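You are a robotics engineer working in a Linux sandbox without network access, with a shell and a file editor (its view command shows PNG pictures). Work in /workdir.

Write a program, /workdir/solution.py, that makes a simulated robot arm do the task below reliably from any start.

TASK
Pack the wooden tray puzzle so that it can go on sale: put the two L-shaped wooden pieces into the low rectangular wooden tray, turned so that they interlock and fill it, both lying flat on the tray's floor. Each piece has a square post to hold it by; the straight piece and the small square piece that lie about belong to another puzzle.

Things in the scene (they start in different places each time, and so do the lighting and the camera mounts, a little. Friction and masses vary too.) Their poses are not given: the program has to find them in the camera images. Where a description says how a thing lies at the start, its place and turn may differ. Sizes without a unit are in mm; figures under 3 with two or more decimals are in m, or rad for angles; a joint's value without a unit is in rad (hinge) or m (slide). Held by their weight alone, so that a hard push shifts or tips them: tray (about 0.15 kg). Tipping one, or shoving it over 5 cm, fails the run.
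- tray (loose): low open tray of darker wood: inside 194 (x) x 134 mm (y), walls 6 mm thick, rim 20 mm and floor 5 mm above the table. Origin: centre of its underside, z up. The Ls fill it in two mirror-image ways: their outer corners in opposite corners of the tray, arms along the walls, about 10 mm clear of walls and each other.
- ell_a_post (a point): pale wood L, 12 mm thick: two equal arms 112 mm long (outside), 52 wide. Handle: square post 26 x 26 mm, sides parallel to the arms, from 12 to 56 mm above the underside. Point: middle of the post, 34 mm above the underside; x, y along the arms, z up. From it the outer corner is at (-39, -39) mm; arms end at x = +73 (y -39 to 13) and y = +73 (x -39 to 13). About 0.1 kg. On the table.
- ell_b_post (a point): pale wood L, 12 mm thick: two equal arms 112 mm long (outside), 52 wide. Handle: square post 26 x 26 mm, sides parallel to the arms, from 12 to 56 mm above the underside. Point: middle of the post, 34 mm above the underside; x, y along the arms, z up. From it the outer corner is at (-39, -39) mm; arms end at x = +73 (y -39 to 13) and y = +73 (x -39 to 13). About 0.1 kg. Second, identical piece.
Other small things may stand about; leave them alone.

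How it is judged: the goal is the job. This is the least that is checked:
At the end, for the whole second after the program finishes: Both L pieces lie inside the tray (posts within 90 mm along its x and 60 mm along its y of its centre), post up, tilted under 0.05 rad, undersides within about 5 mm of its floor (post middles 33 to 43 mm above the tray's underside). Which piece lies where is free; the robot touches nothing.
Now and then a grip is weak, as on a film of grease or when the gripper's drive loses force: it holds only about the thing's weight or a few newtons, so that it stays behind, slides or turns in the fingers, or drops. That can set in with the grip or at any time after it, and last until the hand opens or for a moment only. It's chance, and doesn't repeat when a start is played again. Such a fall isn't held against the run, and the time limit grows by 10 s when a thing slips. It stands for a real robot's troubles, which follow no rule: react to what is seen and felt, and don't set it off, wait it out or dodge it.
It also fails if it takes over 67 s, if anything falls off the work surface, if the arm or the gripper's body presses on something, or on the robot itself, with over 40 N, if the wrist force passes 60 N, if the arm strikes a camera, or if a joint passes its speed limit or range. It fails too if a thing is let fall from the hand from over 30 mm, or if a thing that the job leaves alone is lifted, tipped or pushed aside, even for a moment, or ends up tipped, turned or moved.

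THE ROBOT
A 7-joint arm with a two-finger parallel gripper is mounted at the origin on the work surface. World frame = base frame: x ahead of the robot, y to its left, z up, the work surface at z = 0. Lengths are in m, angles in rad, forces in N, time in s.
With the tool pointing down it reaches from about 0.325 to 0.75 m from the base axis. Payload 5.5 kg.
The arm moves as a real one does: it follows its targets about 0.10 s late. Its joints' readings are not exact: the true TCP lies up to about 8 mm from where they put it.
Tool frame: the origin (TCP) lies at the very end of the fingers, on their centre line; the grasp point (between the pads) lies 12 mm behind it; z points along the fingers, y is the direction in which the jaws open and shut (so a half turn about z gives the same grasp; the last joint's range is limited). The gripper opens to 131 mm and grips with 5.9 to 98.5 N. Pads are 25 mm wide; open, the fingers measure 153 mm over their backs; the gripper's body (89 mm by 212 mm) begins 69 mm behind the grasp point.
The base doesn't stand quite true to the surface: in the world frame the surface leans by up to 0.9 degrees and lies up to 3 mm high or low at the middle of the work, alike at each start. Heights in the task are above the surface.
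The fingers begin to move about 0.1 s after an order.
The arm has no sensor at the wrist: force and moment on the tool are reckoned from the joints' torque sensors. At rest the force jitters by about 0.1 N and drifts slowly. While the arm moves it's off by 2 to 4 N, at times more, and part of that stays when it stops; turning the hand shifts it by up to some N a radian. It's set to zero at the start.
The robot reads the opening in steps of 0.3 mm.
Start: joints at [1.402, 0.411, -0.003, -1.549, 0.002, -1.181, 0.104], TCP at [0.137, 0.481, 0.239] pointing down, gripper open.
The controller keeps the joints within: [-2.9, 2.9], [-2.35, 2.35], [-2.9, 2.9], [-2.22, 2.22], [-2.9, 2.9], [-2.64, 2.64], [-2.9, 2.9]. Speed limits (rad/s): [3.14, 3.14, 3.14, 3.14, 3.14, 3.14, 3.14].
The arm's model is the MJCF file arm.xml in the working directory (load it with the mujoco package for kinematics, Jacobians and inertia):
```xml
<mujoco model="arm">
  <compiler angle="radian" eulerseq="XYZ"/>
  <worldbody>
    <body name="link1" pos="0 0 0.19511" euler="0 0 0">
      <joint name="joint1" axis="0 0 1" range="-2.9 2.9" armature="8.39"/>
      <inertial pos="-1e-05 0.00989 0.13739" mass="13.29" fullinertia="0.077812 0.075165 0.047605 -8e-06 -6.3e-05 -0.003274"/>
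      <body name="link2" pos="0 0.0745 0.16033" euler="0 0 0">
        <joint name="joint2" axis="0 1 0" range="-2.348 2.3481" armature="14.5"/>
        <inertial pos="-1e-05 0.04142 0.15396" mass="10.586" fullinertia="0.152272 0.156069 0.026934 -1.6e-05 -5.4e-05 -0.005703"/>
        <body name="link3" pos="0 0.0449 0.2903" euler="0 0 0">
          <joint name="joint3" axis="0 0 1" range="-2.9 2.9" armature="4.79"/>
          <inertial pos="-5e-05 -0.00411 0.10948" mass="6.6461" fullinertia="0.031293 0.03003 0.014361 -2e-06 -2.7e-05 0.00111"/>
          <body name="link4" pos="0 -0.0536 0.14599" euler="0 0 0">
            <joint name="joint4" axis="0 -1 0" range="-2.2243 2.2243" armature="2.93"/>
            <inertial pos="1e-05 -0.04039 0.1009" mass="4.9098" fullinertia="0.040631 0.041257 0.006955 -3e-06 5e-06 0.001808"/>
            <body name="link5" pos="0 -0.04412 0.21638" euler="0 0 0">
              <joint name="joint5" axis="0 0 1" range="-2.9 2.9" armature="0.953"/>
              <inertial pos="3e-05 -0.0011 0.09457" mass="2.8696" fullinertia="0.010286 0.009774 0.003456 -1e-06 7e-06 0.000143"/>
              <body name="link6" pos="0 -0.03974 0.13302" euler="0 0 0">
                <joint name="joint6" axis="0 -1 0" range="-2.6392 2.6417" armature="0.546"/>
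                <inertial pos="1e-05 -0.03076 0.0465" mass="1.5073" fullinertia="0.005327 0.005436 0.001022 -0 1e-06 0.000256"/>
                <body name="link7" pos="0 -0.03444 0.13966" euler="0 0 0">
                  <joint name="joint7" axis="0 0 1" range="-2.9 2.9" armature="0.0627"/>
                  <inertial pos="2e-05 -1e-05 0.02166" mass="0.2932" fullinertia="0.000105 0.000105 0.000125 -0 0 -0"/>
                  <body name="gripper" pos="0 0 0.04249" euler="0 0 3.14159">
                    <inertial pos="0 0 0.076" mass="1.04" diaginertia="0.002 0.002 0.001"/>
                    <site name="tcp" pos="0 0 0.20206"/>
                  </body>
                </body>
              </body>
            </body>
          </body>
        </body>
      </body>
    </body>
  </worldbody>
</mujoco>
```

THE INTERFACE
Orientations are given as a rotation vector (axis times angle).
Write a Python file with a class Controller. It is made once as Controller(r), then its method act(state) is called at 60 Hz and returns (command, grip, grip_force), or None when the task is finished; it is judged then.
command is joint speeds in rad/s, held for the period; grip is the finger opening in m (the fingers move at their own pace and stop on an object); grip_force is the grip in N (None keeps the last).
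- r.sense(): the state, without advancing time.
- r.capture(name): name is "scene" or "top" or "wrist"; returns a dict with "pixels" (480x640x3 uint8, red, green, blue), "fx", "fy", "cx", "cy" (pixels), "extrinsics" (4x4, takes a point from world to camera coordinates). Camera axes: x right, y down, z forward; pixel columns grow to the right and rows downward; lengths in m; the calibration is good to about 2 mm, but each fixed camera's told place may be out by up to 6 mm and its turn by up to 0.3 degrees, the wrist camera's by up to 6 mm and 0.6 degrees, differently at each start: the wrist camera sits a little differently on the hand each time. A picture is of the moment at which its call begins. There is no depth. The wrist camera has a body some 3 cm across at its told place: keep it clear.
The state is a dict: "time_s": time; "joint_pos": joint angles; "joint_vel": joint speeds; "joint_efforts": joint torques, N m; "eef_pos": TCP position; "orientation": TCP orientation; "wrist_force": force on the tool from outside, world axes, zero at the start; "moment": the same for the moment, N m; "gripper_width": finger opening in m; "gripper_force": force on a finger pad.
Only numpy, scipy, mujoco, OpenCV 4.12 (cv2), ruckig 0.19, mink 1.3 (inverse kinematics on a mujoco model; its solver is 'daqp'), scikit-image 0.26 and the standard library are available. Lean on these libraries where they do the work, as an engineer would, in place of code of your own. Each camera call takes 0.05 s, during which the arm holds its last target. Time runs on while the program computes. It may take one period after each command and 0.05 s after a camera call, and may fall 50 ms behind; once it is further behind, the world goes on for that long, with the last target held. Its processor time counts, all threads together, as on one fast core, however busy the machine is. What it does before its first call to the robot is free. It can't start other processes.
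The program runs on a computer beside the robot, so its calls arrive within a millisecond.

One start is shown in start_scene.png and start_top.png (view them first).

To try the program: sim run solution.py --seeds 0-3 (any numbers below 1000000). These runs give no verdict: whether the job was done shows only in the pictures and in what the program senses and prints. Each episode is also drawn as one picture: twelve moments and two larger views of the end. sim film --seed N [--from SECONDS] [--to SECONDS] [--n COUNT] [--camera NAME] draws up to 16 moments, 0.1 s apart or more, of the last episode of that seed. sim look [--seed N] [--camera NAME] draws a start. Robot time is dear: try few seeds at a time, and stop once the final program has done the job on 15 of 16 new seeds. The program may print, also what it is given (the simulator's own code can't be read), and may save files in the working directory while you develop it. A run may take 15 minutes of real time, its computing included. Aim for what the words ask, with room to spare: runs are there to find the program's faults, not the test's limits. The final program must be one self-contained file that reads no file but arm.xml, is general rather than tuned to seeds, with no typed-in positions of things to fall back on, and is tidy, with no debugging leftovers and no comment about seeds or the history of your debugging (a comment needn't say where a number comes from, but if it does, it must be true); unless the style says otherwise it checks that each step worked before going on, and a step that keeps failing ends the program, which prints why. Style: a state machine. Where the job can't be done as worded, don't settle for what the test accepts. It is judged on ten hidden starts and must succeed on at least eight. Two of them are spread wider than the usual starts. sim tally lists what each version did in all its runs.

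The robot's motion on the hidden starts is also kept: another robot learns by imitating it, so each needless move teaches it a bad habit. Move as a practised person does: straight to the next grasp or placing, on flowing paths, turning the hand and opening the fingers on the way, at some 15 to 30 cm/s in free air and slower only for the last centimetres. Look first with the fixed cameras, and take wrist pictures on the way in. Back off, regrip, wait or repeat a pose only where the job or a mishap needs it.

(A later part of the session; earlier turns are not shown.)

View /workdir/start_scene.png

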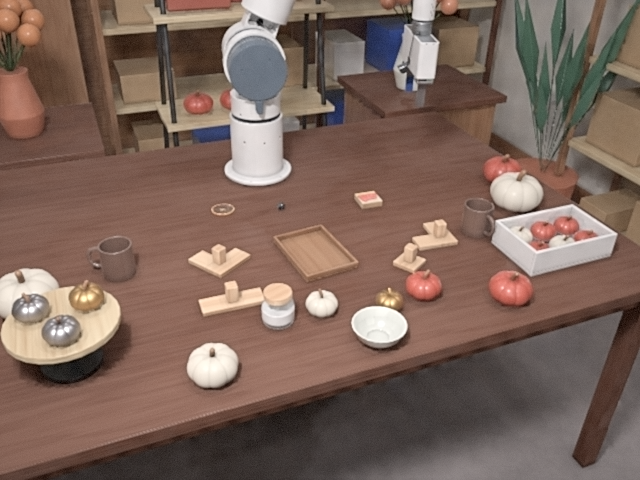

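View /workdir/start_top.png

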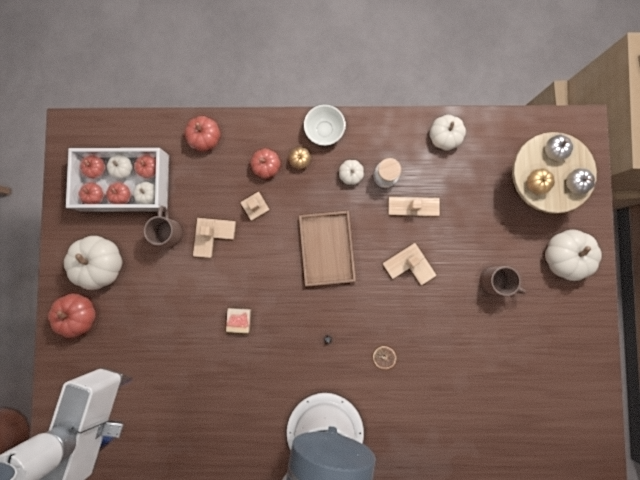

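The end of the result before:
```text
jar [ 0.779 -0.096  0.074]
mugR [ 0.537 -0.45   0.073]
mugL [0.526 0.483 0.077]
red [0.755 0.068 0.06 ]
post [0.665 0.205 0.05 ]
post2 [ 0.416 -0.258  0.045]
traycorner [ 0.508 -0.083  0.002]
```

```bash
cd /workdir; cat > vis.py <<'E'
import itertools
import cv2
import numpy as np
from scipy.spatial.transform import Rotation
cv2.setNumThreads(1)

def pose(position, yaw=0.0):
    T = np.eye(4)
    T[:3, :3] = Rotation.from_euler("z", yaw).as_matrix()
    T[:3, 3] = position
    return T
def apply(T, points): return points @ T[:3, :3].T + T[:3, 3]
def yaw_of(T): return np.arctan2(T[1, 0], T[0, 0])

class Shape:
    def __init__(self, boxes, spacing=0.004):
        self.corners = [np.array(list(itertools.product(*box))) / 1000 for box in boxes]
        points, along, side_a, side_b = [], [], [], []
        axes = np.eye(3)
        for box in np.array(boxes) / 1000:
            for k, i, j in ((0, 1, 2), (1, 2, 0), (2, 0, 1)):
                steps = np.arange(box[k, 0] + 0.75*spacing, box[k, 1] - 0.5*spacing, spacing)
                for a, b, s in itertools.product((0, 1), (0, 1), steps):
                    points.append(s * axes[k] + box[i, a] * axes[i] + box[j, b] * axes[j])
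                    along.append(axes[k])
                    side_a.append((2 * a - 1) * axes[i])
                    side_b.append((2 * b - 1) * axes[j])
        self.points, self.along, self.side_a, self.side_b = map(np.array, (points, along, side_a, side_b))
ELL = Shape([((-39, 73), (-39, 13), (0, 12)), ((-39, 13), (13, 73), (0, 12)), ((-13, 13), (-13, 13), (12, 56))])
TRAY = Shape([((-103, 103), (-73, 73), (0, 20))])

class View:
    def __init__(self, shot):
        self.K = np.array([[shot["fx"], 0, shot["cx"]], [0, shot["fy"], shot["cy"]], [0, 0, 1]])
        self.T = np.array(shot["extrinsics"])
        lab = cv2.cvtColor(np.asarray(shot["pixels"], np.float32) / 255, cv2.COLOR_RGB2Lab)
        self.lab=lab
        self.wood = cv2.GaussianBlur(lab[..., 2] - 0.6 * lab[..., 1], (0, 0), 1.0)
    def project(self, points):
        p = apply(self.T, points) @ self.K.T
        return p[:, :2] / p[:, 2:]

CELL=0.003
def search(view, shape, height, centre, half, turns, count):
    origin = np.array(centre[:2]) - half
    size = (2*np.array(half)/CELL).astype(int)
    grid = np.array([[CELL, 0, origin[0]], [0, CELL, origin[1]], [0, 0, height], [0, 0, 1]])
    plan = cv2.warpPerspective(view.wood, view.K @ view.T[:3] @ grid, tuple(size), flags=cv2.INTER_LINEAR | cv2.WARP_INVERSE_MAP, borderMode=cv2.BORDER_REPLICATE)
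    n = int(np.linalg.norm(np.vstack(shape.corners)[:, :2], axis=1).max() / CELL) + 6
    scores=[]
    for yaw in turns:
        inside = np.zeros((2*n+1, 2*n+1), np.uint8)
        for c in shape.corners:
            cv2.fillConvexPoly(inside, cv2.convexHull(np.round(apply(pose(0, yaw), c)[:, :2] / CELL + n).astype(np.int32)), 1)
        window = cv2.dilate(inside, cv2.getStructuringElement(cv2.MORPH_ELLIPSE, (11, 11)))
        scores.append(cv2.matchTemplate(plan, inside.astype(np.float32), cv2.TM_CCOEFF_NORMED, mask=window))
    scores=np.nan_to_num(np.array(scores),posinf=0,neginf=0)
    best=scores.max(0); out=[]
    for _ in range(count):
        _,s,_,(i,j)=cv2.minMaxLoc(best)
        out.append((s,pose([*(origin+CELL*(np.array([i,j])+n)),0],turns[scores[:,j,i].argmax()])))
        cv2.circle(best,(i,j),20,-1,-1)
    return out
E
cat > t1.py <<'E'
from vis import *
import pickle,glob,time
for f in sorted(glob.glob('data/s0_*')):
    d=pickle.load(open(f,'rb')); t=time.process_time()
    v=View(d['top'])
    a=search(v,ELL,.012,(.55,0),(.4,.6),np.radians(np.arange(0,360,12)),4)
    b=search(v,TRAY,.02,(.55,0),(.4,.6),np.radians(np.arange(0,180,10)),2)
    print(round(time.process_time()-t,2),[(round(s,2),*T[:2,3].round(2).tolist()) for s,T in a],[(round(s,2),*T[:2,3].round(2).tolist()) for s,T in b])
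    px=d['wrist']['pixels']; lab=cv2.GaussianBlur(View(d['wrist']).lab,(0,0),1)
    n,l,st,_=cv2.connectedComponentsWithStats((lab[...,2]<-4).astype(np.uint8))
    print('   ',[s.tolist() for s in st[1:] if s[4]>200])
E
python t1.py
```

```text
0.77 [(0.9, 0.56, -0.29), (0.9, 0.39, -0.18), (0.66, 0.34, -0.41), (0.61, 0.34, 0.41)] [(0.88, 0.61, 0.01), (0.4, 0.35, -0.43)]
    [[66, 263, 82, 63, 3044], [494, 265, 86, 63, 3355]]
0.64 [(0.91, 0.6, 0.22), (0.87, 0.5, -0.37), (0.61, 0.34, 0.41), (0.6, 0.34, -0.42)] [(0.89, 0.49, 0.09), (0.42, 0.55, 0.07)]
    [[495, 286, 93, 89, 5198], [65, 288, 81, 89, 4595]]
0.65 [(0.91, 0.53, 0.31), (0.9, 0.67, 0.21), (0.66, 0.62, 0.05), (0.57, 0.85, -0.36)] [(0.89, 0.58, 0.02), (0.41, 0.33, 0.06)]
    [[482, 285, 74, 81, 3820], [49, 286, 82, 82, 4385]]
0.65 [(0.9, 0.56, 0.33), (0.89, 0.52, 0.17), (0.63, 0.47, -0.11), (0.58, 0.69, 0.5)] [(0.85, 0.43, -0.09), (0.41, 0.49, -0.09)]
    [[53, 279, 89, 82, 4659], [495, 278, 82, 80, 4245]]
0.65 [(0.91, 0.37, 0.38), (0.9, 0.63, 0.19), (0.66, 0.36, -0.4), (0.62, 0.54, -0.04)] [(0.88, 0.6, -0.03), (0.47, 0.67, -0.43)]
    [[53, 280, 86, 79, 4323], [490, 280, 79, 76, 3874]]
0.66 [(0.9, 0.34, 0.31), (0.89, 0.53, 0.29), (0.58, 0.42, -0.05), (0.57, 0.44, -0.31)] [(0.89, 0.45, -0.03), (0.41, 0.51, -0.02)]
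    [[49, 281, 87, 82, 4414], [487, 284, 93, 84, 4634]]
0.65 [(0.9, 0.62, 0.35), (0.88, 0.4, 0.17), (0.64, 0.63, -0.0), (0.56, 0.85, -0.37)] [(0.86, 0.58, -0.01), (0.39, 0.6, 0.33)]
    [[478, 282, 73, 80, 3773], [56, 285, 80, 79, 4036]]
0.68 [(0.9, 0.63, 0.15), (0.89, 0.54, -0.19), (0.61, 0.46, 0.08), (0.58, 0.85, -0.37)] [(0.86, 0.41, 0.08), (0.43, 0.73, 0.36)]
    [[74, 287, 77, 83, 4066], [495, 288, 81, 85, 4356]]
0.67 [(0.9, 0.57, -0.33), (0.89, 0.54, 0.26), (0.58, 0.49, -0.16), (0.57, 0.68, -0.5)] [(0.86, 0.45, -0.13), (0.45, 0.5, 0.28)]
    [[63, 286, 86, 88, 4827], [494, 288, 85, 88, 4686]]
0.66 [(0.9, 0.49, -0.21), (0.9, 0.63, -0.26), (0.67, 0.52, -0.05), (0.6, 0.3, -0.3)] [(0.85, 0.48, -0.02), (0.45, 0.3, 0.43)]
    [[500, 282, 86, 84, 4679], [64, 284, 80, 83, 4370]]
0.67 [(0.91, 0.38, 0.33), (0.9, 0.66, -0.19), (0.6, 0.57, 0.04), (0.58, 0.84, -0.37)] [(0.87, 0.53, 0.07), (0.41, 0.59, 0.05)]
    [[487, 270, 81, 65, 3215], [71, 273, 76, 63, 3037]]
0.68 [(0.91, 0.59, -0.34), (0.9, 0.46, -0.22), (0.59, 0.63, -0.02), (0.57, 0.69, -0.0)] [(0.9, 0.68, 0.02), (0.52, 0.34, -0.45)]
    [[66, 277, 81, 83, 4198], [499, 278, 94, 84, 4982]]
```

```bash
cd /workdir; cat > solution.py <<'E'
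"""Pack two L-shaped pieces into a tray."""
import itertools

import cv2
import mink
import mujoco
import numpy as np
import ruckig
from scipy.spatial.transform import Rotation

cv2.setNumThreads(1)
DT = 1 / 60


def pose(position, yaw=0.0):
    T = np.eye(4)
    T[:3, :3] = Rotation.from_euler("z", yaw).as_matrix()
    T[:3, 3] = position
    return T


def apply(T, points):
    return points @ T[:3, :3].T + T[:3, 3]


def yaw_of(T):
    return np.arctan2(T[1, 0], T[0, 0])


def wrap(angle):
    return (angle + np.pi) % (2 * np.pi) - np.pi


def tool_pose(state):
    T = pose(state["eef_pos"])
    T[:3, :3] = Rotation.from_rotvec(state["orientation"]).as_matrix()
    return T


class Shape:
    def __init__(self, boxes, spacing=0.004):
        self.corners = [np.array(list(itertools.product(*box))) / 1000 for box in boxes]
        samples = []
        axes = np.eye(3)
        for box in np.array(boxes) / 1000:
            for k, i, j in ((0, 1, 2), (1, 2, 0), (2, 0, 1)):
                steps = np.arange(box[k, 0] + spacing, box[k, 1] - 0.7 * spacing, spacing)
                for a, b, s in itertools.product((0, 1), (0, 1), steps):
                    point = s * axes[k] + box[i, a] * axes[i] + box[j, b] * axes[j]
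                    samples.append((point, axes[k], (2 * a - 1) * axes[i], (2 * b - 1) * axes[j]))
        self.points, self.along, self.face_a, self.face_b = np.array(samples).transpose(1, 0, 2)


ELL = Shape([((-39, 73), (-39, 13), (0, 12)), ((-39, 13), (13, 73), (0, 12)), ((-13, 13), (-13, 13), (12, 56))])
TRAY = Shape([((-103, 103), (-73, 73), (0, 20))], 0.006)
SLOTS = [pose((x, y, 0.005), k * np.pi / 2) for k, (x, y) in
         enumerate([(-0.048, -0.018), (0.048, -0.018), (0.048, 0.018), (-0.048, 0.018)])]


class View:
    def __init__(self, shot, shift=np.zeros(3)):
        self.K = np.array([[shot["fx"], 0, shot["cx"]], [0, shot["fy"], shot["cy"]], [0, 0, 1]])
        self.T = pose(shift) @ np.array(shot["extrinsics"])
        self.lab = cv2.GaussianBlur(cv2.cvtColor(np.asarray(shot["pixels"], np.float32) / 255, cv2.COLOR_RGB2Lab), (0, 0), 1.0)
        self.wood = self.lab[..., 2] - 0.6 * self.lab[..., 1]
        self.hidden = np.zeros(self.wood.shape, np.uint8)

    def project(self, points):
        p = apply(self.T, points) @ self.K.T
        return p[:, :2] / p[:, 2:]


def search(view, shape, height, centre, half, turns, count, cell=0.005):
    origin = np.array(centre[:2]) - half
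    size = (2 * np.array(half) / cell).astype(int)
    grid = np.array([[cell, 0, origin[0]], [0, cell, origin[1]], [0, 0, height], [0, 0, 1]])
    plan = cv2.warpPerspective(view.wood, view.K @ view.T[:3] @ grid, tuple(size), flags=cv2.INTER_LINEAR | cv2.WARP_INVERSE_MAP, borderMode=cv2.BORDER_REPLICATE)
    n = int(np.linalg.norm(np.vstack(shape.corners)[:, :2], axis=1).max() / cell) + 4
    scores = []
    for yaw in turns:
        inside = np.zeros((2 * n + 1, 2 * n + 1), np.uint8)
        for c in shape.corners:
            cv2.fillConvexPoly(inside, cv2.convexHull(np.round(apply(pose(0, yaw), c)[:, :2] / cell + n).astype(np.int32)), 1)
        window = cv2.dilate(inside, cv2.getStructuringElement(cv2.MORPH_ELLIPSE, (7, 7)))
        scores.append(cv2.matchTemplate(plan, inside.astype(np.float32), cv2.TM_CCOEFF_NORMED, mask=window))
    scores = np.nan_to_num(np.array(scores), posinf=0, neginf=0)
    best = scores.max(0)
    out = []
    for _ in range(count):
        _, s, _, (i, j) = cv2.minMaxLoc(best)
        out.append(pose([*(origin + cell * (np.array([i, j]) + n)), 0], turns[scores[:, j, i].argmax()]))
        cv2.circle(best, (i, j), 12, -1, -1)
    return out


class Arm:
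    def __init__(self, state):
        model = self.model
        self.config = mink.Configuration(model, np.array(state["joint_pos"]))
        self.task = mink.FrameTask("tcp", "site", position_cost=1.0, orientation_cost=0.5)
        self.posture = mink.PostureTask(model, cost=np.array([0, 0, 0.03, 0, 0, 0, 0]), gain=0.02)
        self.posture.set_target(np.zeros(7))
        self.limits = [mink.ConfigurationLimit(model, min_distance_from_limits=0.05),
                       mink.VelocityLimit(model, {f"joint{i + 1}": 2.6 for i in range(7)})]
        T = self.config.get_transform_frame_to_world("tcp", "site").as_matrix()
        x, y, z = T[:3, 3]
        self.level, self.vertical = ruckig.InputParameter(3), ruckig.InputParameter(1)
        self.level.current_position = self.level.target_position = [np.hypot(x, y), np.arctan2(y, x), yaw_of(T)]
        self.level.synchronization = ruckig.Synchronization.Phase
        self.level.max_velocity, self.level.max_acceleration, self.level.max_jerk = [0.25, 0.55, 1.8], [0.8, 1.6, 5], [5, 10, 30]
        self.vertical.current_position = self.vertical.target_position = [z]
        self.vertical.max_velocity, self.vertical.max_acceleration, self.vertical.max_jerk = [0.2], [1.0], [8]
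        self.gen = [(ruckig.Ruckig(i.degrees_of_freedom, DT), i, ruckig.OutputParameter(i.degrees_of_freedom)) for i in (self.level, self.vertical)]
        self.left = [0, 0]

    def over(self, xy, yaw):
        th = np.arctan2(xy[1], xy[0])
        self.level.target_position = [np.hypot(*xy[:2]), th, th + wrap(yaw - th)]
        self.left[0] = np.inf

    def height(self, z, v=0.2):
        self.vertical.target_position = [z]
        self.vertical.max_velocity = [v]
        self.left[1] = np.inf

    def step(self):
        for k, (g, i, o) in enumerate(self.gen):
            g.update(i, o)
            o.pass_to_input(i)
            self.left[k] = o.trajectory.duration - o.time
        r, th, yaw = self.level.current_position
        self.T = pose([r * np.cos(th), r * np.sin(th), self.vertical.current_position[0]], yaw) @ np.diag([1, -1, -1, 1])
        self.task.set_target(mink.SE3.from_matrix(self.T))
        v = mink.solve_ik(self.config, [self.task, self.posture], DT, "daqp", damping=1e-6, limits=self.limits)
        self.config.integrate_inplace(v, DT)
        return v


class Controller:
    def __init__(self, r):
        self.r = r
        Arm.model = mujoco.MjModel.from_xml_path("arm.xml")
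        cv2.cvtColor(np.zeros((2, 2, 3), np.float32), cv2.COLOR_RGB2Lab)
        self.run = self.main()
        self.arm = None
        self.grip = 0.131

    def act(self, state):
        self.s = state
        if self.arm is None:
            self.arm = Arm(state)
        try:
            next(self.run)
        except StopIteration:
            return None
        return self.arm.step(), self.grip, 40

    def until(self, f):
        while not f():
            yield

    def wait(self, t):
        for _ in range(int(t / DT)):
            yield

    def main(self):
        a = self.arm
        top = View(self.r.capture("top"))
        self.r.capture("wrist")
        ells = search(top, ELL, 0.012, (0.55, 0), (0.4, 0.6), np.radians(np.arange(0, 360, 10)), 2)
        tray = search(top, TRAY, 0.02, (0.55, 0), (0.4, 0.6), np.radians(np.arange(0, 180, 5)), 1)[0]
        ells.sort(key=lambda T: -T[1, 3])
        for n, L in enumerate(ells):
            slot = tray @ SLOTS[2 * n]
            k = min(range(4), key=lambda k: max(abs(wrap(yaw_of(T) + k * np.pi / 2 - np.arctan2(T[1, 3], T[0, 3]))) for T in (L, slot)))
            self.grip = 0.07
            a.over(L[:2, 3], yaw_of(L) + k * np.pi / 2)
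            a.height(0.135)
            yield from self.until(lambda: a.left[0] < 0.3)
            self.r.capture("wrist")
            yield from self.until(lambda: a.left[0] < 0.0)
            a.height(0.03)
            yield from self.until(lambda: a.left[1] < 0.3)
            self.r.capture("wrist")
            yield from self.until(lambda: a.left[1] < -0.1)
            self.r.capture("wrist")
            self.grip = 0
            yield from self.wait(0.7)
            self.r.capture("wrist")
            a.height(0.13)
            yield from self.until(lambda: a.left[1] < 0.25)
            self.r.capture("wrist")
            a.over(slot[:2, 3], yaw_of(slot) + k * np.pi / 2)
            yield from self.until(lambda: a.left[0] < 0.2)
            self.r.capture("wrist")
            a.height(0.06)
            yield from self.until(lambda: a.left[1] < 0)
            self.r.capture("wrist")
            a.height(0.02, 0.03)
            yield from self.wait(0.25)
            f0 = self.s["wrist_force"][2]
            yield from self.until(lambda: a.left[1] < 0 or self.s["wrist_force"][2] - f0 > 5)
            a.height(a.vertical.current_position[0] + 0.002)
            yield from self.wait(0.3)
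            self.r.capture("wrist")
            self.grip = 0.06
            yield from self.wait(0.5)
            a.height(0.135)
            yield from self.until(lambda: a.left[1] < 0.1)
            self.r.capture("wrist")
            self.r.capture("scene")
            self.r.capture("top")
E
cat > hook.py <<'E'

import pickle as _p, zlib as _z, time as _t
_C=Controller
class _R:
    def __init__(s,r,log): s.r=r; s.log=log
    def sense(s): return s.r.sense()
    def capture(s,n):
        st=s.r.sense(); c=s.r.capture(n); s.log['shots'].append((n,c,st,str(getattr(s.c,'state','')))); return c
class Controller:
    def __init__(s,r):
        s.log={'shots':[],'ticks':[]}; s.rr=_R(r,s.log); s.c=_C(s.rr); s.rr.c=s.c; s.log['fits']=FITS
    def act(s,st):
        try: o=s.c.act(st)
        except Exception:
            import traceback; print(traceback.format_exc()); o=None
        if o is not None: s.log['ticks'].append((st,s.c.arm.config.q.copy(),s.c.arm.T.copy(),o,str(getattr(s.c,'state',''))))
        if o is None or st['time_s']>66:
            h=_z.crc32(np.array(s.log['shots'][0][1]['extrinsics']).tobytes())
            s.log['shots'].append(('scene',s.rr.r.capture('scene'),st,'end'))
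            _p.dump(s.log,open(f'/workdir/data/r_{h}.pkl','wb')); print('log',h); return None
        return o
FITS=[]
E
cat solution.py hook.py > dev.py; time sim run dev.py --seeds 1-3
```

```text
seed 1: ran (20.94 s, 0.38 s of it while the program computed)
  peaks (forces smoothed over 0.04 s; joint_speed as a share of its limit): {'wrist_N': 56.24, 'joint_speed': 0.74}
  printed:
    log 1874910449
seed 2: stopped at 16.52 s: the force at the wrist passed 60 N (16.52 s, 0.37 s of it while the program computed)
  peaks (forces smoothed over 0.04 s; joint_speed as a share of its limit): {'wrist_N': 63.24, 'joint_speed': 0.46}
seed 3: ran (19.27 s, 0.37 s of it while the program computed)
  peaks (forces smoothed over 0.04 s; joint_speed as a share of its limit): {'wrist_N': 39.25, 'joint_speed': 0.3}
  printed:
    log 1962793273
seed 1 drawn, picture: /workdir/pics/film_15_1.png
seed 2 drawn, picture: /workdir/pics/film_15_2.png
seed 3 drawn, picture: /workdir/pics/film_15_3.png
3 run

real	0m25.277s
user	0m0.034s
sys	0m0.000s
```

View /workdir/pics/film_15_1.png

```bash
cd /workdir; cat > v4.py <<'E'
import pickle,sys,cv2,numpy as np
d=pickle.load(open(f'data/r_{sys.argv[1]}.pkl','rb'))
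l=[c['pixels'][...,::-1] for n,c,st,_ in d['shots'] if n=='wrist'][1:]
l=[cv2.resize(x,(480,360),interpolation=cv2.INTER_AREA) for x in l]
while len(l)%4: l.append(l[0]*0)
cv2.imwrite('m.png',np.vstack([np.hstack(l[i:i+4]) for i in range(0,len(l),4)]))
E
python v4.py 1874910449; python -c "import matplotlib"; python - <<'E'
import pickle,numpy as np
np.set_printoptions(precision=4,suppress=True,linewidth=200)
d=pickle.load(open('/workdir/data/r_1874910449.pkl','rb'))
for i,(st,q,T,o,_) in enumerate(d['ticks'][:620]):
    if i%5==0: print(f"{st['time_s']:.2f}",T[:3,3],(st['eef_pos']-T[:3,3]).round(4),st['wrist_force'].round(1),round(st['gripper_width'],4),round(st['gripper_force'],1),np.abs(o[0]).max().round(2))
E
```

View /workdir/m.png

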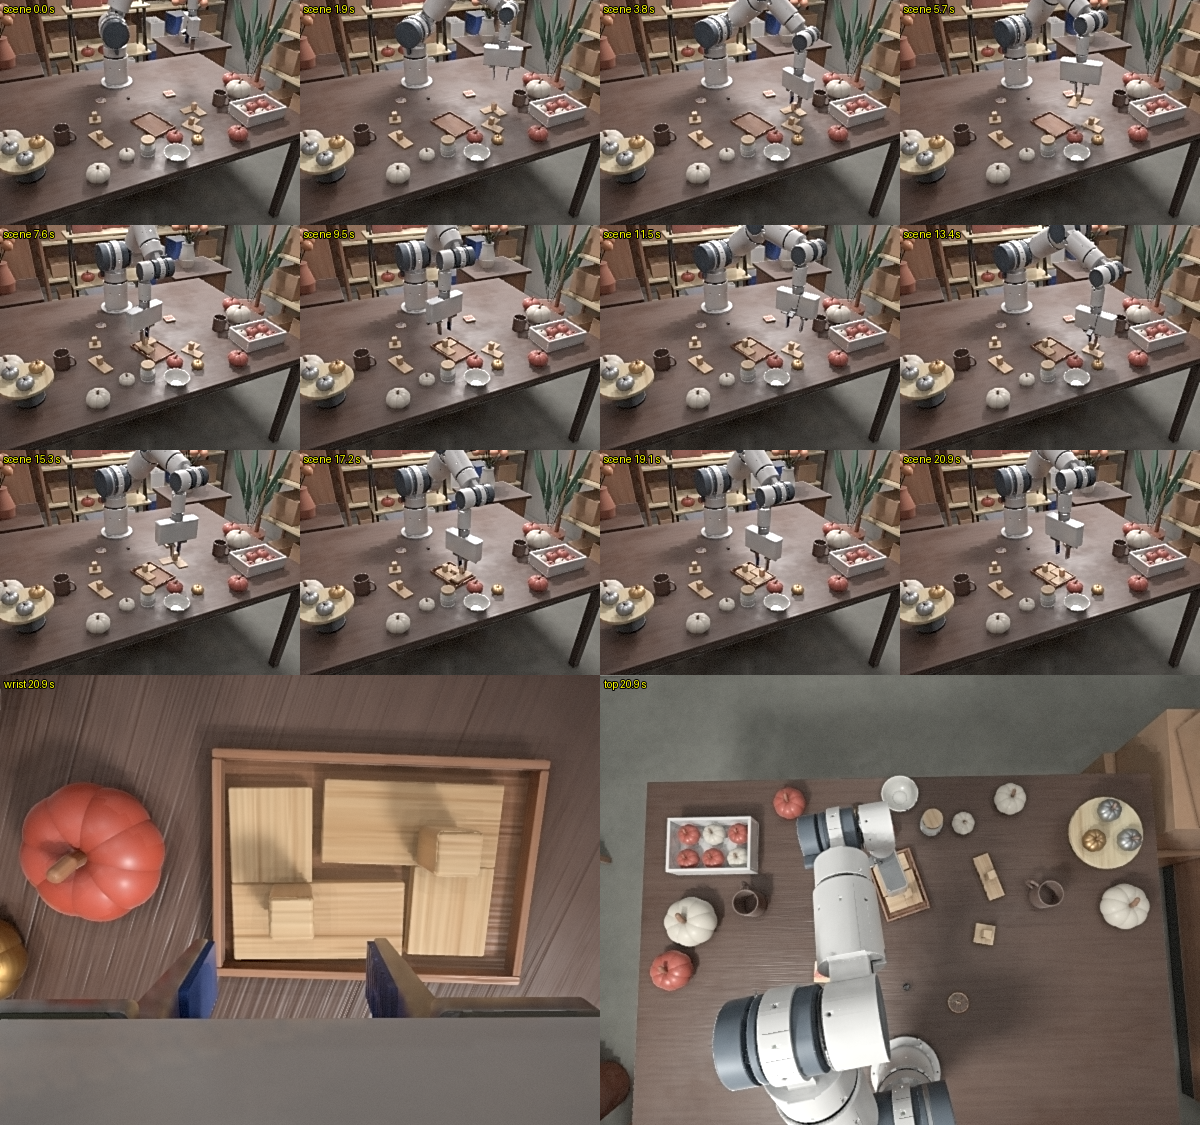

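```text
0.00 [0.1351 0.4778 0.2361] [-0. -0.  0.] [0. 0. 0.] 0.131 0.0 0.61
0.56 [0.1358 0.4779 0.2348] [-0.0006  0.0006  0.0016] [ 0.3  0.1 -1. ] 0.131 0.0 0.09
0.64 [0.1397 0.4779 0.2282] [-0.0041  0.0024  0.0091] [1.1 1.1 1.1] 0.1233 0.0 0.32
0.72 [0.1486 0.478  0.215 ] [-0.0116  0.0042  0.0195] [-2.   0.1 -0.2] 0.1057 0.0 0.61
0.81 [0.1628 0.4777 0.1986] [-0.0175  0.0062  0.0272] [-1.   1.3  1.9] 0.0864 0.0 0.91
0.89 [0.1822 0.4767 0.182 ] [-0.0245  0.0065  0.0277] [-0.9  0.8  1. ] 0.0732 0.0 1.15
0.97 [0.2046 0.4745 0.1653] [-0.0288  0.0076  0.0271] [-0.8  1.   1.1] 0.0706 0.0 1.26
1.06 [0.2279 0.4712 0.1498] [-0.0298  0.0092  0.0257] [-2.1  0.1 -0.3] 0.07 0.0 1.26
1.14 [0.2512 0.4667 0.1392] [-0.0299  0.009   0.0191] [-2.6  0.9 -0.1] 0.07 0.0 1.27
1.23 [0.2746 0.4611 0.1353] [-0.0309  0.0072  0.0088] [-3.7 -0.1 -1.3] 0.07 0.0 1.27
1.31 [0.298  0.4544 0.135 ] [-0.0307  0.0086  0.0031] [-3.8  1.1 -0.6] 0.07 0.0 1.27
1.39 [0.3213 0.4464 0.135 ] [-0.0294  0.0124  0.0023] [-3.8  0.6  0.8] 0.07 0.0 1.27
1.48 [0.3444 0.4373 0.135 ] [-0.029   0.0142  0.0028] [-3.7  1.3  1.4] 0.07 0.0 1.27
1.56 [0.3674 0.427  0.135 ] [-0.0286  0.0157  0.0029] [-4.3  1.8  0.6] 0.07 0.0 1.27
1.64 [0.3901 0.4156 0.135 ] [-0.0282  0.0172  0.0029] [-6.3  2.6  0.5] 0.07 0.0 1.27
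1.73 [0.4125 0.4029 0.135 ] [-0.0278  0.0186  0.0029] [-5.2  2.7  0. ] 0.07 0.0 1.27
1.81 [0.4345 0.3891 0.135 ] [-0.0272  0.02    0.0028] [-7.3  2.9 -0.2] 0.07 0.0 1.27
1.89 [0.4561 0.3742 0.135 ] [-0.0266  0.0215  0.0027] [-6.6  2.6 -0. ] 0.07 0.0 1.27
1.98 [0.4772 0.3581 0.135 ] [-0.0259  0.0229  0.0027] [-6.5  4.1 -0. ] 0.07 0.0 1.27
2.06 [0.4969 0.3415 0.135 ] [-0.0244  0.0236  0.0026] [-7.4  4.  -1.5] 0.07 0.0 1.17
2.14 [0.5133 0.3266 0.135 ] [-0.0203  0.0216  0.0025] [-7.   5.4 -0.9] 0.07 0.0 0.93
2.27 [0.5249 0.3154 0.135 ] [-0.0057  0.0082  0.0021] [-4.8  4.5  0.7] 0.07 0.0 0.63
2.36 [0.5318 0.3083 0.135 ] [-0.0066  0.0088  0.0018] [-6.3  6.3 -0.7] 0.07 0.0 0.34
2.44 [0.5346 0.3055 0.135 ] [-0.0032  0.0066  0.0023] [-5.7  7.7 -0.4] 0.07 0.0 0.1
2.52 [0.535 0.305 0.135] [0.0011 0.0013 0.0023] [-6.   5.3 -0.1] 0.07 0.0 0.0
2.61 [0.535  0.305  0.1346] [0.0018 0.0017 0.0027] [-6.4  7.3 -0.9] 0.07 0.0 0.03
2.69 [0.535  0.305  0.1305] [0.0023 0.0019 0.0068] [-6.2  7.2 -0.2] 0.07 0.0 0.17
2.77 [0.535  0.305  0.1198] [0.0029 0.0017 0.0157] [-8.4  6.1  0.4] 0.07 0.0 0.34
2.86 [0.535  0.305  0.1042] [0.0061 0.004  0.0242] [-5.   6.5  1.9] 0.07 0.0 0.42
2.94 [0.535  0.305  0.0875] [0.005  0.0033 0.0251] [-7.   7.7  0.2] 0.07 0.0 0.41
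3.02 [0.535  0.305  0.0708] [0.0043 0.0029 0.0243] [-4.7  7.1  1.4] 0.07 0.0 0.4
3.11 [0.535  0.305  0.0543] [0.0043 0.0028 0.0238] [-5.4  6.2 -0.9] 0.07 0.0 0.38
3.24 [0.535  0.305  0.0401] [0.0022 0.0017 0.0147] [-7.4  6.3 -3.8] 0.07 0.0 0.27
3.33 [0.535  0.305  0.0321] [0.0052 0.0033 0.0148] [-5.2  7.8  1.6] 0.07 0.0 0.12
3.41 [0.535 0.305 0.03 ] [0.0033 0.0024 0.0059] [-5.8  6.8 -0.7] 0.07 0.0 0.01
3.49 [0.535 0.305 0.03 ] [0.0026 0.0014 0.0014] [-5.1  6.7 -2. ] 0.07 0.0 0.0
3.62 [0.535 0.305 0.03 ] [0.0039 0.0019 0.0019] [-4.3  7.4 -1. ] 0.07 0.0 0.0
3.71 [0.535 0.305 0.03 ] [0.0036 0.0017 0.0016] [-5.7  7.4 -1.5] 0.07 0.0 0.0
3.79 [0.535 0.305 0.03 ] [0.0039 0.0017 0.0018] [-6.   8.1 -1.4] 0.0588 0.0 0.0
3.88 [0.535 0.305 0.03 ] [0.0036 0.0016 0.0016] [-6.6  8.4 -1.7] 0.0406 0.0 0.0
3.96 [0.535 0.305 0.03 ] [0.0038 0.0014 0.0017] [-6.5  7.6  2. ] 0.0265 39.1 0.0
4.04 [0.535 0.305 0.03 ] [0.0038 0.0014 0.0017] [-6.6  7.8  1.3] 0.0265 39.1 0.0
4.12 [0.535 0.305 0.03 ] [0.0038 0.0014 0.0017] [-6.5  7.9  0.8] 0.0265 39.1 0.0
4.21 [0.535 0.305 0.03 ] [0.0038 0.0014 0.0017] [-6.8  7.8  1.2] 0.0265 39.1 0.0
4.29 [0.535 0.305 0.03 ] [0.0038 0.0014 0.0017] [-6.8  8.2  1.8] 0.0265 39.1 0.0
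4.42 [0.535  0.305  0.0308] [0.0038 0.0014 0.001 ] [-6.7  8.2  2. ] 0.0265 39.1 0.04
4.51 [0.535  0.305  0.0361] [ 0.0038  0.0014 -0.0044] [-6.7  8.2  1.7] 0.0265 39.1 0.18
4.59 [0.535  0.305  0.0481] [ 0.0022  0.0005 -0.015 ] [-7.1  6.9 -2.8] 0.0265 39.2 0.33
4.67 [0.535  0.305  0.0642] [-0.0004 -0.0014 -0.0218] [-6.7  6.5 -2.3] 0.0265 39.2 0.39
4.76 [0.535  0.305  0.0808] [ 0.0009 -0.0006 -0.0216] [-6.5  6.5  0.2] 0.0265 39.2 0.4
4.84 [0.535  0.305  0.0975] [ 0.0022  0.0002 -0.0201] [-4.9  6.2  0.1] 0.0265 39.2 0.41
4.92 [0.535  0.305  0.1134] [ 0.0021  0.0001 -0.0191] [-6.2  6.  -2. ] 0.0265 39.2 0.37
5.06 [0.5349 0.3042 0.1248] [ 0.0041  0.0019 -0.008 ] [-5.8  7.3  0. ] 0.0265 39.2 0.19
5.14 [0.5343 0.2992 0.1294] [ 0.0024  0.0057 -0.0064] [-5.4  8.  -0.6] 0.0265 39.2 0.49
5.22 [0.5355 0.2879 0.13  ] [0.0025 0.0148 0.0003] [-6.6  8.2 -0.7] 0.0265 39.2 1.04
5.31 [0.5393 0.2706 0.13  ] [0.0001 0.0238 0.0041] [-6.5  8.9  0.3] 0.0265 39.2 1.59
5.39 [0.5453 0.2478 0.13  ] [-0.0036  0.0307  0.0036] [-6.5  6.6 -0.7] 0.0265 39.2 2.08
5.47 [0.5516 0.2216 0.13  ] [-0.0044  0.0351  0.0034] [-6.7  6.9 -2. ] 0.0265 39.1 2.32
5.56 [0.5568 0.1949 0.13  ] [-0.0029  0.0356  0.0035] [-6.9  5.3 -0.2] 0.0265 39.1 2.34
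5.64 [0.5608 0.1681 0.13  ] [-0.0009  0.0347  0.0035] [-6.4  4.6 -1.6] 0.0265 39.1 2.34
5.72 [0.5635 0.1414 0.13  ] [0.0009 0.0342 0.0035] [-5.6  4.8  0.4] 0.0265 39.1 2.34
5.81 [0.5649 0.1148 0.13  ] [0.0025 0.0337 0.0036] [-6.6  2.5 -1.7] 0.0265 39.1 2.34
5.89 [0.5651 0.0883 0.13  ] [0.0042 0.0333 0.0036] [-5.4  2.9 -1. ] 0.0265 39.1 2.34
5.97 [0.564  0.0621 0.13  ] [0.0058 0.0328 0.0037] [-7.6  1.3 -1.1] 0.0265 39.1 2.33
6.06 [0.5617 0.0368 0.13  ] [0.0074 0.0317 0.0037] [-3.6  2.4 -1.3] 0.0265 39.1 2.14
6.14 [0.5582 0.0152 0.13  ] [0.009  0.0272 0.0038] [-4.9  0.6 -1.4] 0.0265 39.1 1.68
6.22 [ 0.5539 -0.0003  0.13  ] [0.01   0.0191 0.0038] [-4.3  0.3 -1.6] 0.0265 39.1 1.13
6.36 [ 0.5494 -0.0094  0.13  ] [0.0076 0.0029 0.004 ] [-4.4 -1.1 -0.9] 0.0265 39.2 0.58
6.44 [ 0.5465 -0.0129  0.1279] [0.0086 0.0021 0.0061] [-2.3  1.8 -0.1] 0.0265 39.2 0.15
6.53 [ 0.5461 -0.0133  0.1199] [ 0.0065 -0.0009  0.0131] [-3.3 -0.5  0.5] 0.0265 39.2 0.3
6.61 [ 0.5461 -0.0133  0.1057] [ 0.0065 -0.0017  0.0229] [-4.2 -0.2 -0.3] 0.0265 39.2 0.43
6.69 [ 0.5461 -0.0133  0.0892] [ 0.0085 -0.001   0.0291] [-2.8  0.7  1.6] 0.0265 39.2 0.45
6.78 [ 0.5461 -0.0133  0.0738] [ 0.0071 -0.0016  0.0273] [-3.4  0.9 -0.6] 0.0265 39.2 0.36
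6.86 [ 0.5461 -0.0133  0.0638] [ 0.0065 -0.001   0.0205] [-1.4  0.6 -1.2] 0.0265 39.2 0.19
6.94 [ 0.5461 -0.0133  0.0603] [ 0.0055 -0.0016  0.0113] [-2.6  0.6 -0.6] 0.0265 39.2 0.04
7.03 [ 0.5461 -0.0133  0.06  ] [ 0.005  -0.0011  0.0052] [-2.7 -0.3 -1.8] 0.0265 39.2 0.0
7.16 [ 0.5461 -0.0133  0.0588] [ 0.0057 -0.0014  0.0053] [-4.3 -0.5 -1. ] 0.0265 39.2 0.06
7.24 [ 0.5461 -0.0133  0.0563] [ 0.006  -0.0013  0.0072] [-4.2 -0.4 -0.4] 0.0265 39.2 0.06
7.33 [ 0.5461 -0.0133  0.0538] [ 0.0054 -0.0015  0.0068] [-4.3  0.   0.2] 0.0265 39.2 0.06
7.41 [ 0.5461 -0.0133  0.0513] [ 0.0046 -0.0014  0.0058] [-4.1  0.2  0.1] 0.0265 39.2 0.06
7.49 [ 0.5461 -0.0133  0.0488] [ 0.0043 -0.0015  0.0053] [-4.5  1.3 -0. ] 0.0265 39.2 0.06
7.58 [ 0.5461 -0.0133  0.0463] [ 0.0043 -0.0014  0.0052] [-3.7  0.4  0.4] 0.0265 39.2 0.06
7.66 [ 0.5461 -0.0133  0.0438] [ 0.0043 -0.0015  0.0051] [-2.4 -0.7 -1.1] 0.0265 39.2 0.06
7.74 [ 0.5461 -0.0133  0.0413] [ 0.0043 -0.0014  0.0051] [-2.3 -0.2  0.7] 0.0265 39.2 0.06
7.83 [ 0.5461 -0.0133  0.0388] [ 0.0043 -0.0015  0.005 ] [-3.7  0.2  0.1] 0.0265 39.2 0.06
7.91 [ 0.5461 -0.0133  0.0363] [ 0.0043 -0.0014  0.005 ] [-3.8 -0.4 -1.1] 0.0265 39.2 0.06
7.99 [ 0.5461 -0.0133  0.0338] [ 0.0043 -0.0013  0.005 ] [-1.7 -0.7  0.9] 0.0265 39.2 0.06
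8.07 [ 0.5461 -0.0133  0.0313] [ 0.0043 -0.0011  0.0052] [-7.8  4.4 24.7] 0.0265 39.2 0.06
8.16 [ 0.5461 -0.0133  0.0302] [ 0.0047 -0.0012  0.0063] [-13.9   4.8  45.3] 0.0265 39.3 0.01
8.24 [ 0.5461 -0.0133  0.0322] [ 0.0047 -0.0012  0.0042] [-17.2   5.7  55.9] 0.0265 39.4 0.06
8.32 [ 0.5461 -0.0133  0.0338] [ 0.0047 -0.0012  0.0026] [-17.1   5.4  55.8] 0.0265 39.4 0.01
8.46 [ 0.5461 -0.0133  0.0338] [ 0.0047 -0.0012  0.0026] [-15.5   5.1  53.6] 0.0265 39.3 0.0
8.54 [ 0.5461 -0.0133  0.0338] [ 0.0057 -0.001   0.0021] [ 3.9 -0.7  2.3] 0.0274 0.0 0.0
8.62 [ 0.5461 -0.0133  0.0338] [ 0.0018 -0.0006 -0.0009] [-6.7  1.9 -1.2] 0.0409 0.0 0.0
8.71 [ 0.5461 -0.0133  0.0338] [ 0.0042 -0.0008  0.0007] [-1.6 -0.1  1.8] 0.0559 0.0 0.0
8.79 [ 0.5461 -0.0133  0.0338] [ 0.003  -0.0006 -0.0003] [-3.7  1.5 -0.2] 0.0593 0.0 0.0
8.88 [ 0.5461 -0.0133  0.0338] [ 0.0034 -0.0007  0.0002] [-4.4 -0.1  0.9] 0.0599 0.0 0.0
8.96 [ 0.5461 -0.0133  0.034 ] [ 0.0032 -0.0007 -0.0001] [-5.3  0.7 -1. ] 0.0599 0.0 0.01
9.04 [ 0.5461 -0.0133  0.037 ] [ 0.0031 -0.0007 -0.0031] [-3.3  0.5 -1.6] 0.0599 0.0 0.13
9.12 [ 0.5461 -0.0133  0.0464] [ 0.0023 -0.0007 -0.011 ] [-3.5 -0.9 -0. ] 0.0599 0.0 0.31
9.21 [ 0.5461 -0.0133  0.0614] [-0.0005 -0.0009 -0.019 ] [-4.6  0.6 -1.2] 0.0599 0.0 0.42
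9.29 [ 0.5461 -0.0133  0.078 ] [ 0.0007 -0.0009 -0.0209] [-2.8  2.4  0.6] 0.0599 0.0 0.44
9.38 [ 0.5461 -0.0133  0.0947] [ 0.0021 -0.0008 -0.02  ] [-3.5 -0.7 -0.9] 0.0599 0.0 0.45
9.46 [ 0.5461 -0.0133  0.1112] [ 0.0023 -0.0009 -0.0194] [-2.9  0.8 -0.3] 0.0599 0.0 0.44
9.54 [ 0.5461 -0.0133  0.1252] [ 0.0022 -0.0009 -0.0167] [-3.8  1.3  0.1] 0.0599 0.0 0.33
9.62 [ 0.5461 -0.0133  0.133 ] [ 0.0028 -0.0009 -0.0091] [-2.8 -0.4  1.6] 0.0599 0.0 0.14
9.86 [ 0.5463 -0.0131  0.135 ] [ 0.0025 -0.0011  0.0011] [-4.7 -0.5 -1.8] 0.0599 0.0 0.04
9.94 [ 0.5489 -0.0103  0.135 ] [ 0.0003 -0.0039  0.0022] [-4.9 -0.5 -0.8] 0.0628 0.0 0.21
10.03 [ 0.5562 -0.0023  0.135 ] [-0.0045 -0.0113  0.004 ] [-4.8 -1.   0.4] 0.0688 0.0 0.51
10.11 [0.5666 0.0099 0.135 ] [-0.0075 -0.0173  0.0059] [-4.3 -1.3  1.4] 0.0697 0.0 0.87
10.19 [0.5773 0.0238 0.135 ] [-0.0088 -0.0195  0.0054] [-2.3  0.1  0.5] 0.07 0.0 1.26
10.28 [0.5876 0.0381 0.135 ] [-0.0086 -0.0199  0.0049] [-2.2 -0.8  0.3] 0.07 0.0 1.5
10.36 [0.5976 0.0529 0.135 ] [-0.0083 -0.0201  0.0046] [-0.7  0.2 -1. ] 0.07 0.0 1.54
10.44 [0.6073 0.0682 0.135 ] [-0.0079 -0.0206  0.0044] [-0.3 -0.3  0.7] 0.07 0.0 1.54
10.53 [0.6165 0.084  0.135 ] [-0.0075 -0.0211  0.0044] [-1.3  0.2 -0.3] 0.07 0.0 1.53
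10.61 [0.6253 0.1003 0.135 ] [-0.0071 -0.0217  0.0043] [ 1.8 -1.6 -1.1] 0.07 0.0 1.53
10.69 [0.6337 0.117  0.135 ] [-0.0067 -0.0222  0.0042] [ 0.4  1.  -1. ] 0.07 0.0 1.53
10.78 [0.6416 0.1342 0.135 ] [-0.0062 -0.0227  0.0042] [0.7 1.1 2.2] 0.07 0.0 1.53
10.86 [0.6491 0.1519 0.135 ] [-0.0057 -0.0232  0.0041] [2.8 2.9 1. ] 0.07 0.0 1.41
10.94 [0.6561 0.1699 0.135 ] [-0.0052 -0.0237  0.004 ] [ 2.   2.7 -0.6] 0.07 0.0 1.09
11.07 [0.6625 0.1879 0.135 ] [-0.0007 -0.0127  0.0035] [4.2 5.4 2. ] 0.07 0.0 0.71
11.16 [0.6674 0.2021 0.135 ] [-0.0034 -0.0165  0.0024] [1.5 3.  0.9] 0.07 0.0 0.51
11.24 [0.6696 0.2088 0.135 ] [ 0.0003 -0.0119  0.0039] [ 3.3  3.  -0.1] 0.07 0.0 0.17
11.32 [0.67  0.21  0.135] [ 0.0018 -0.0011  0.0023] [2.3 7.3 0.1] 0.07 0.0 0.01
Traceback (most recent call last):
  File "<string>", line 1, in <module>
    import matplotlib
ModuleNotFoundError: No module named 'matplotlib'
```

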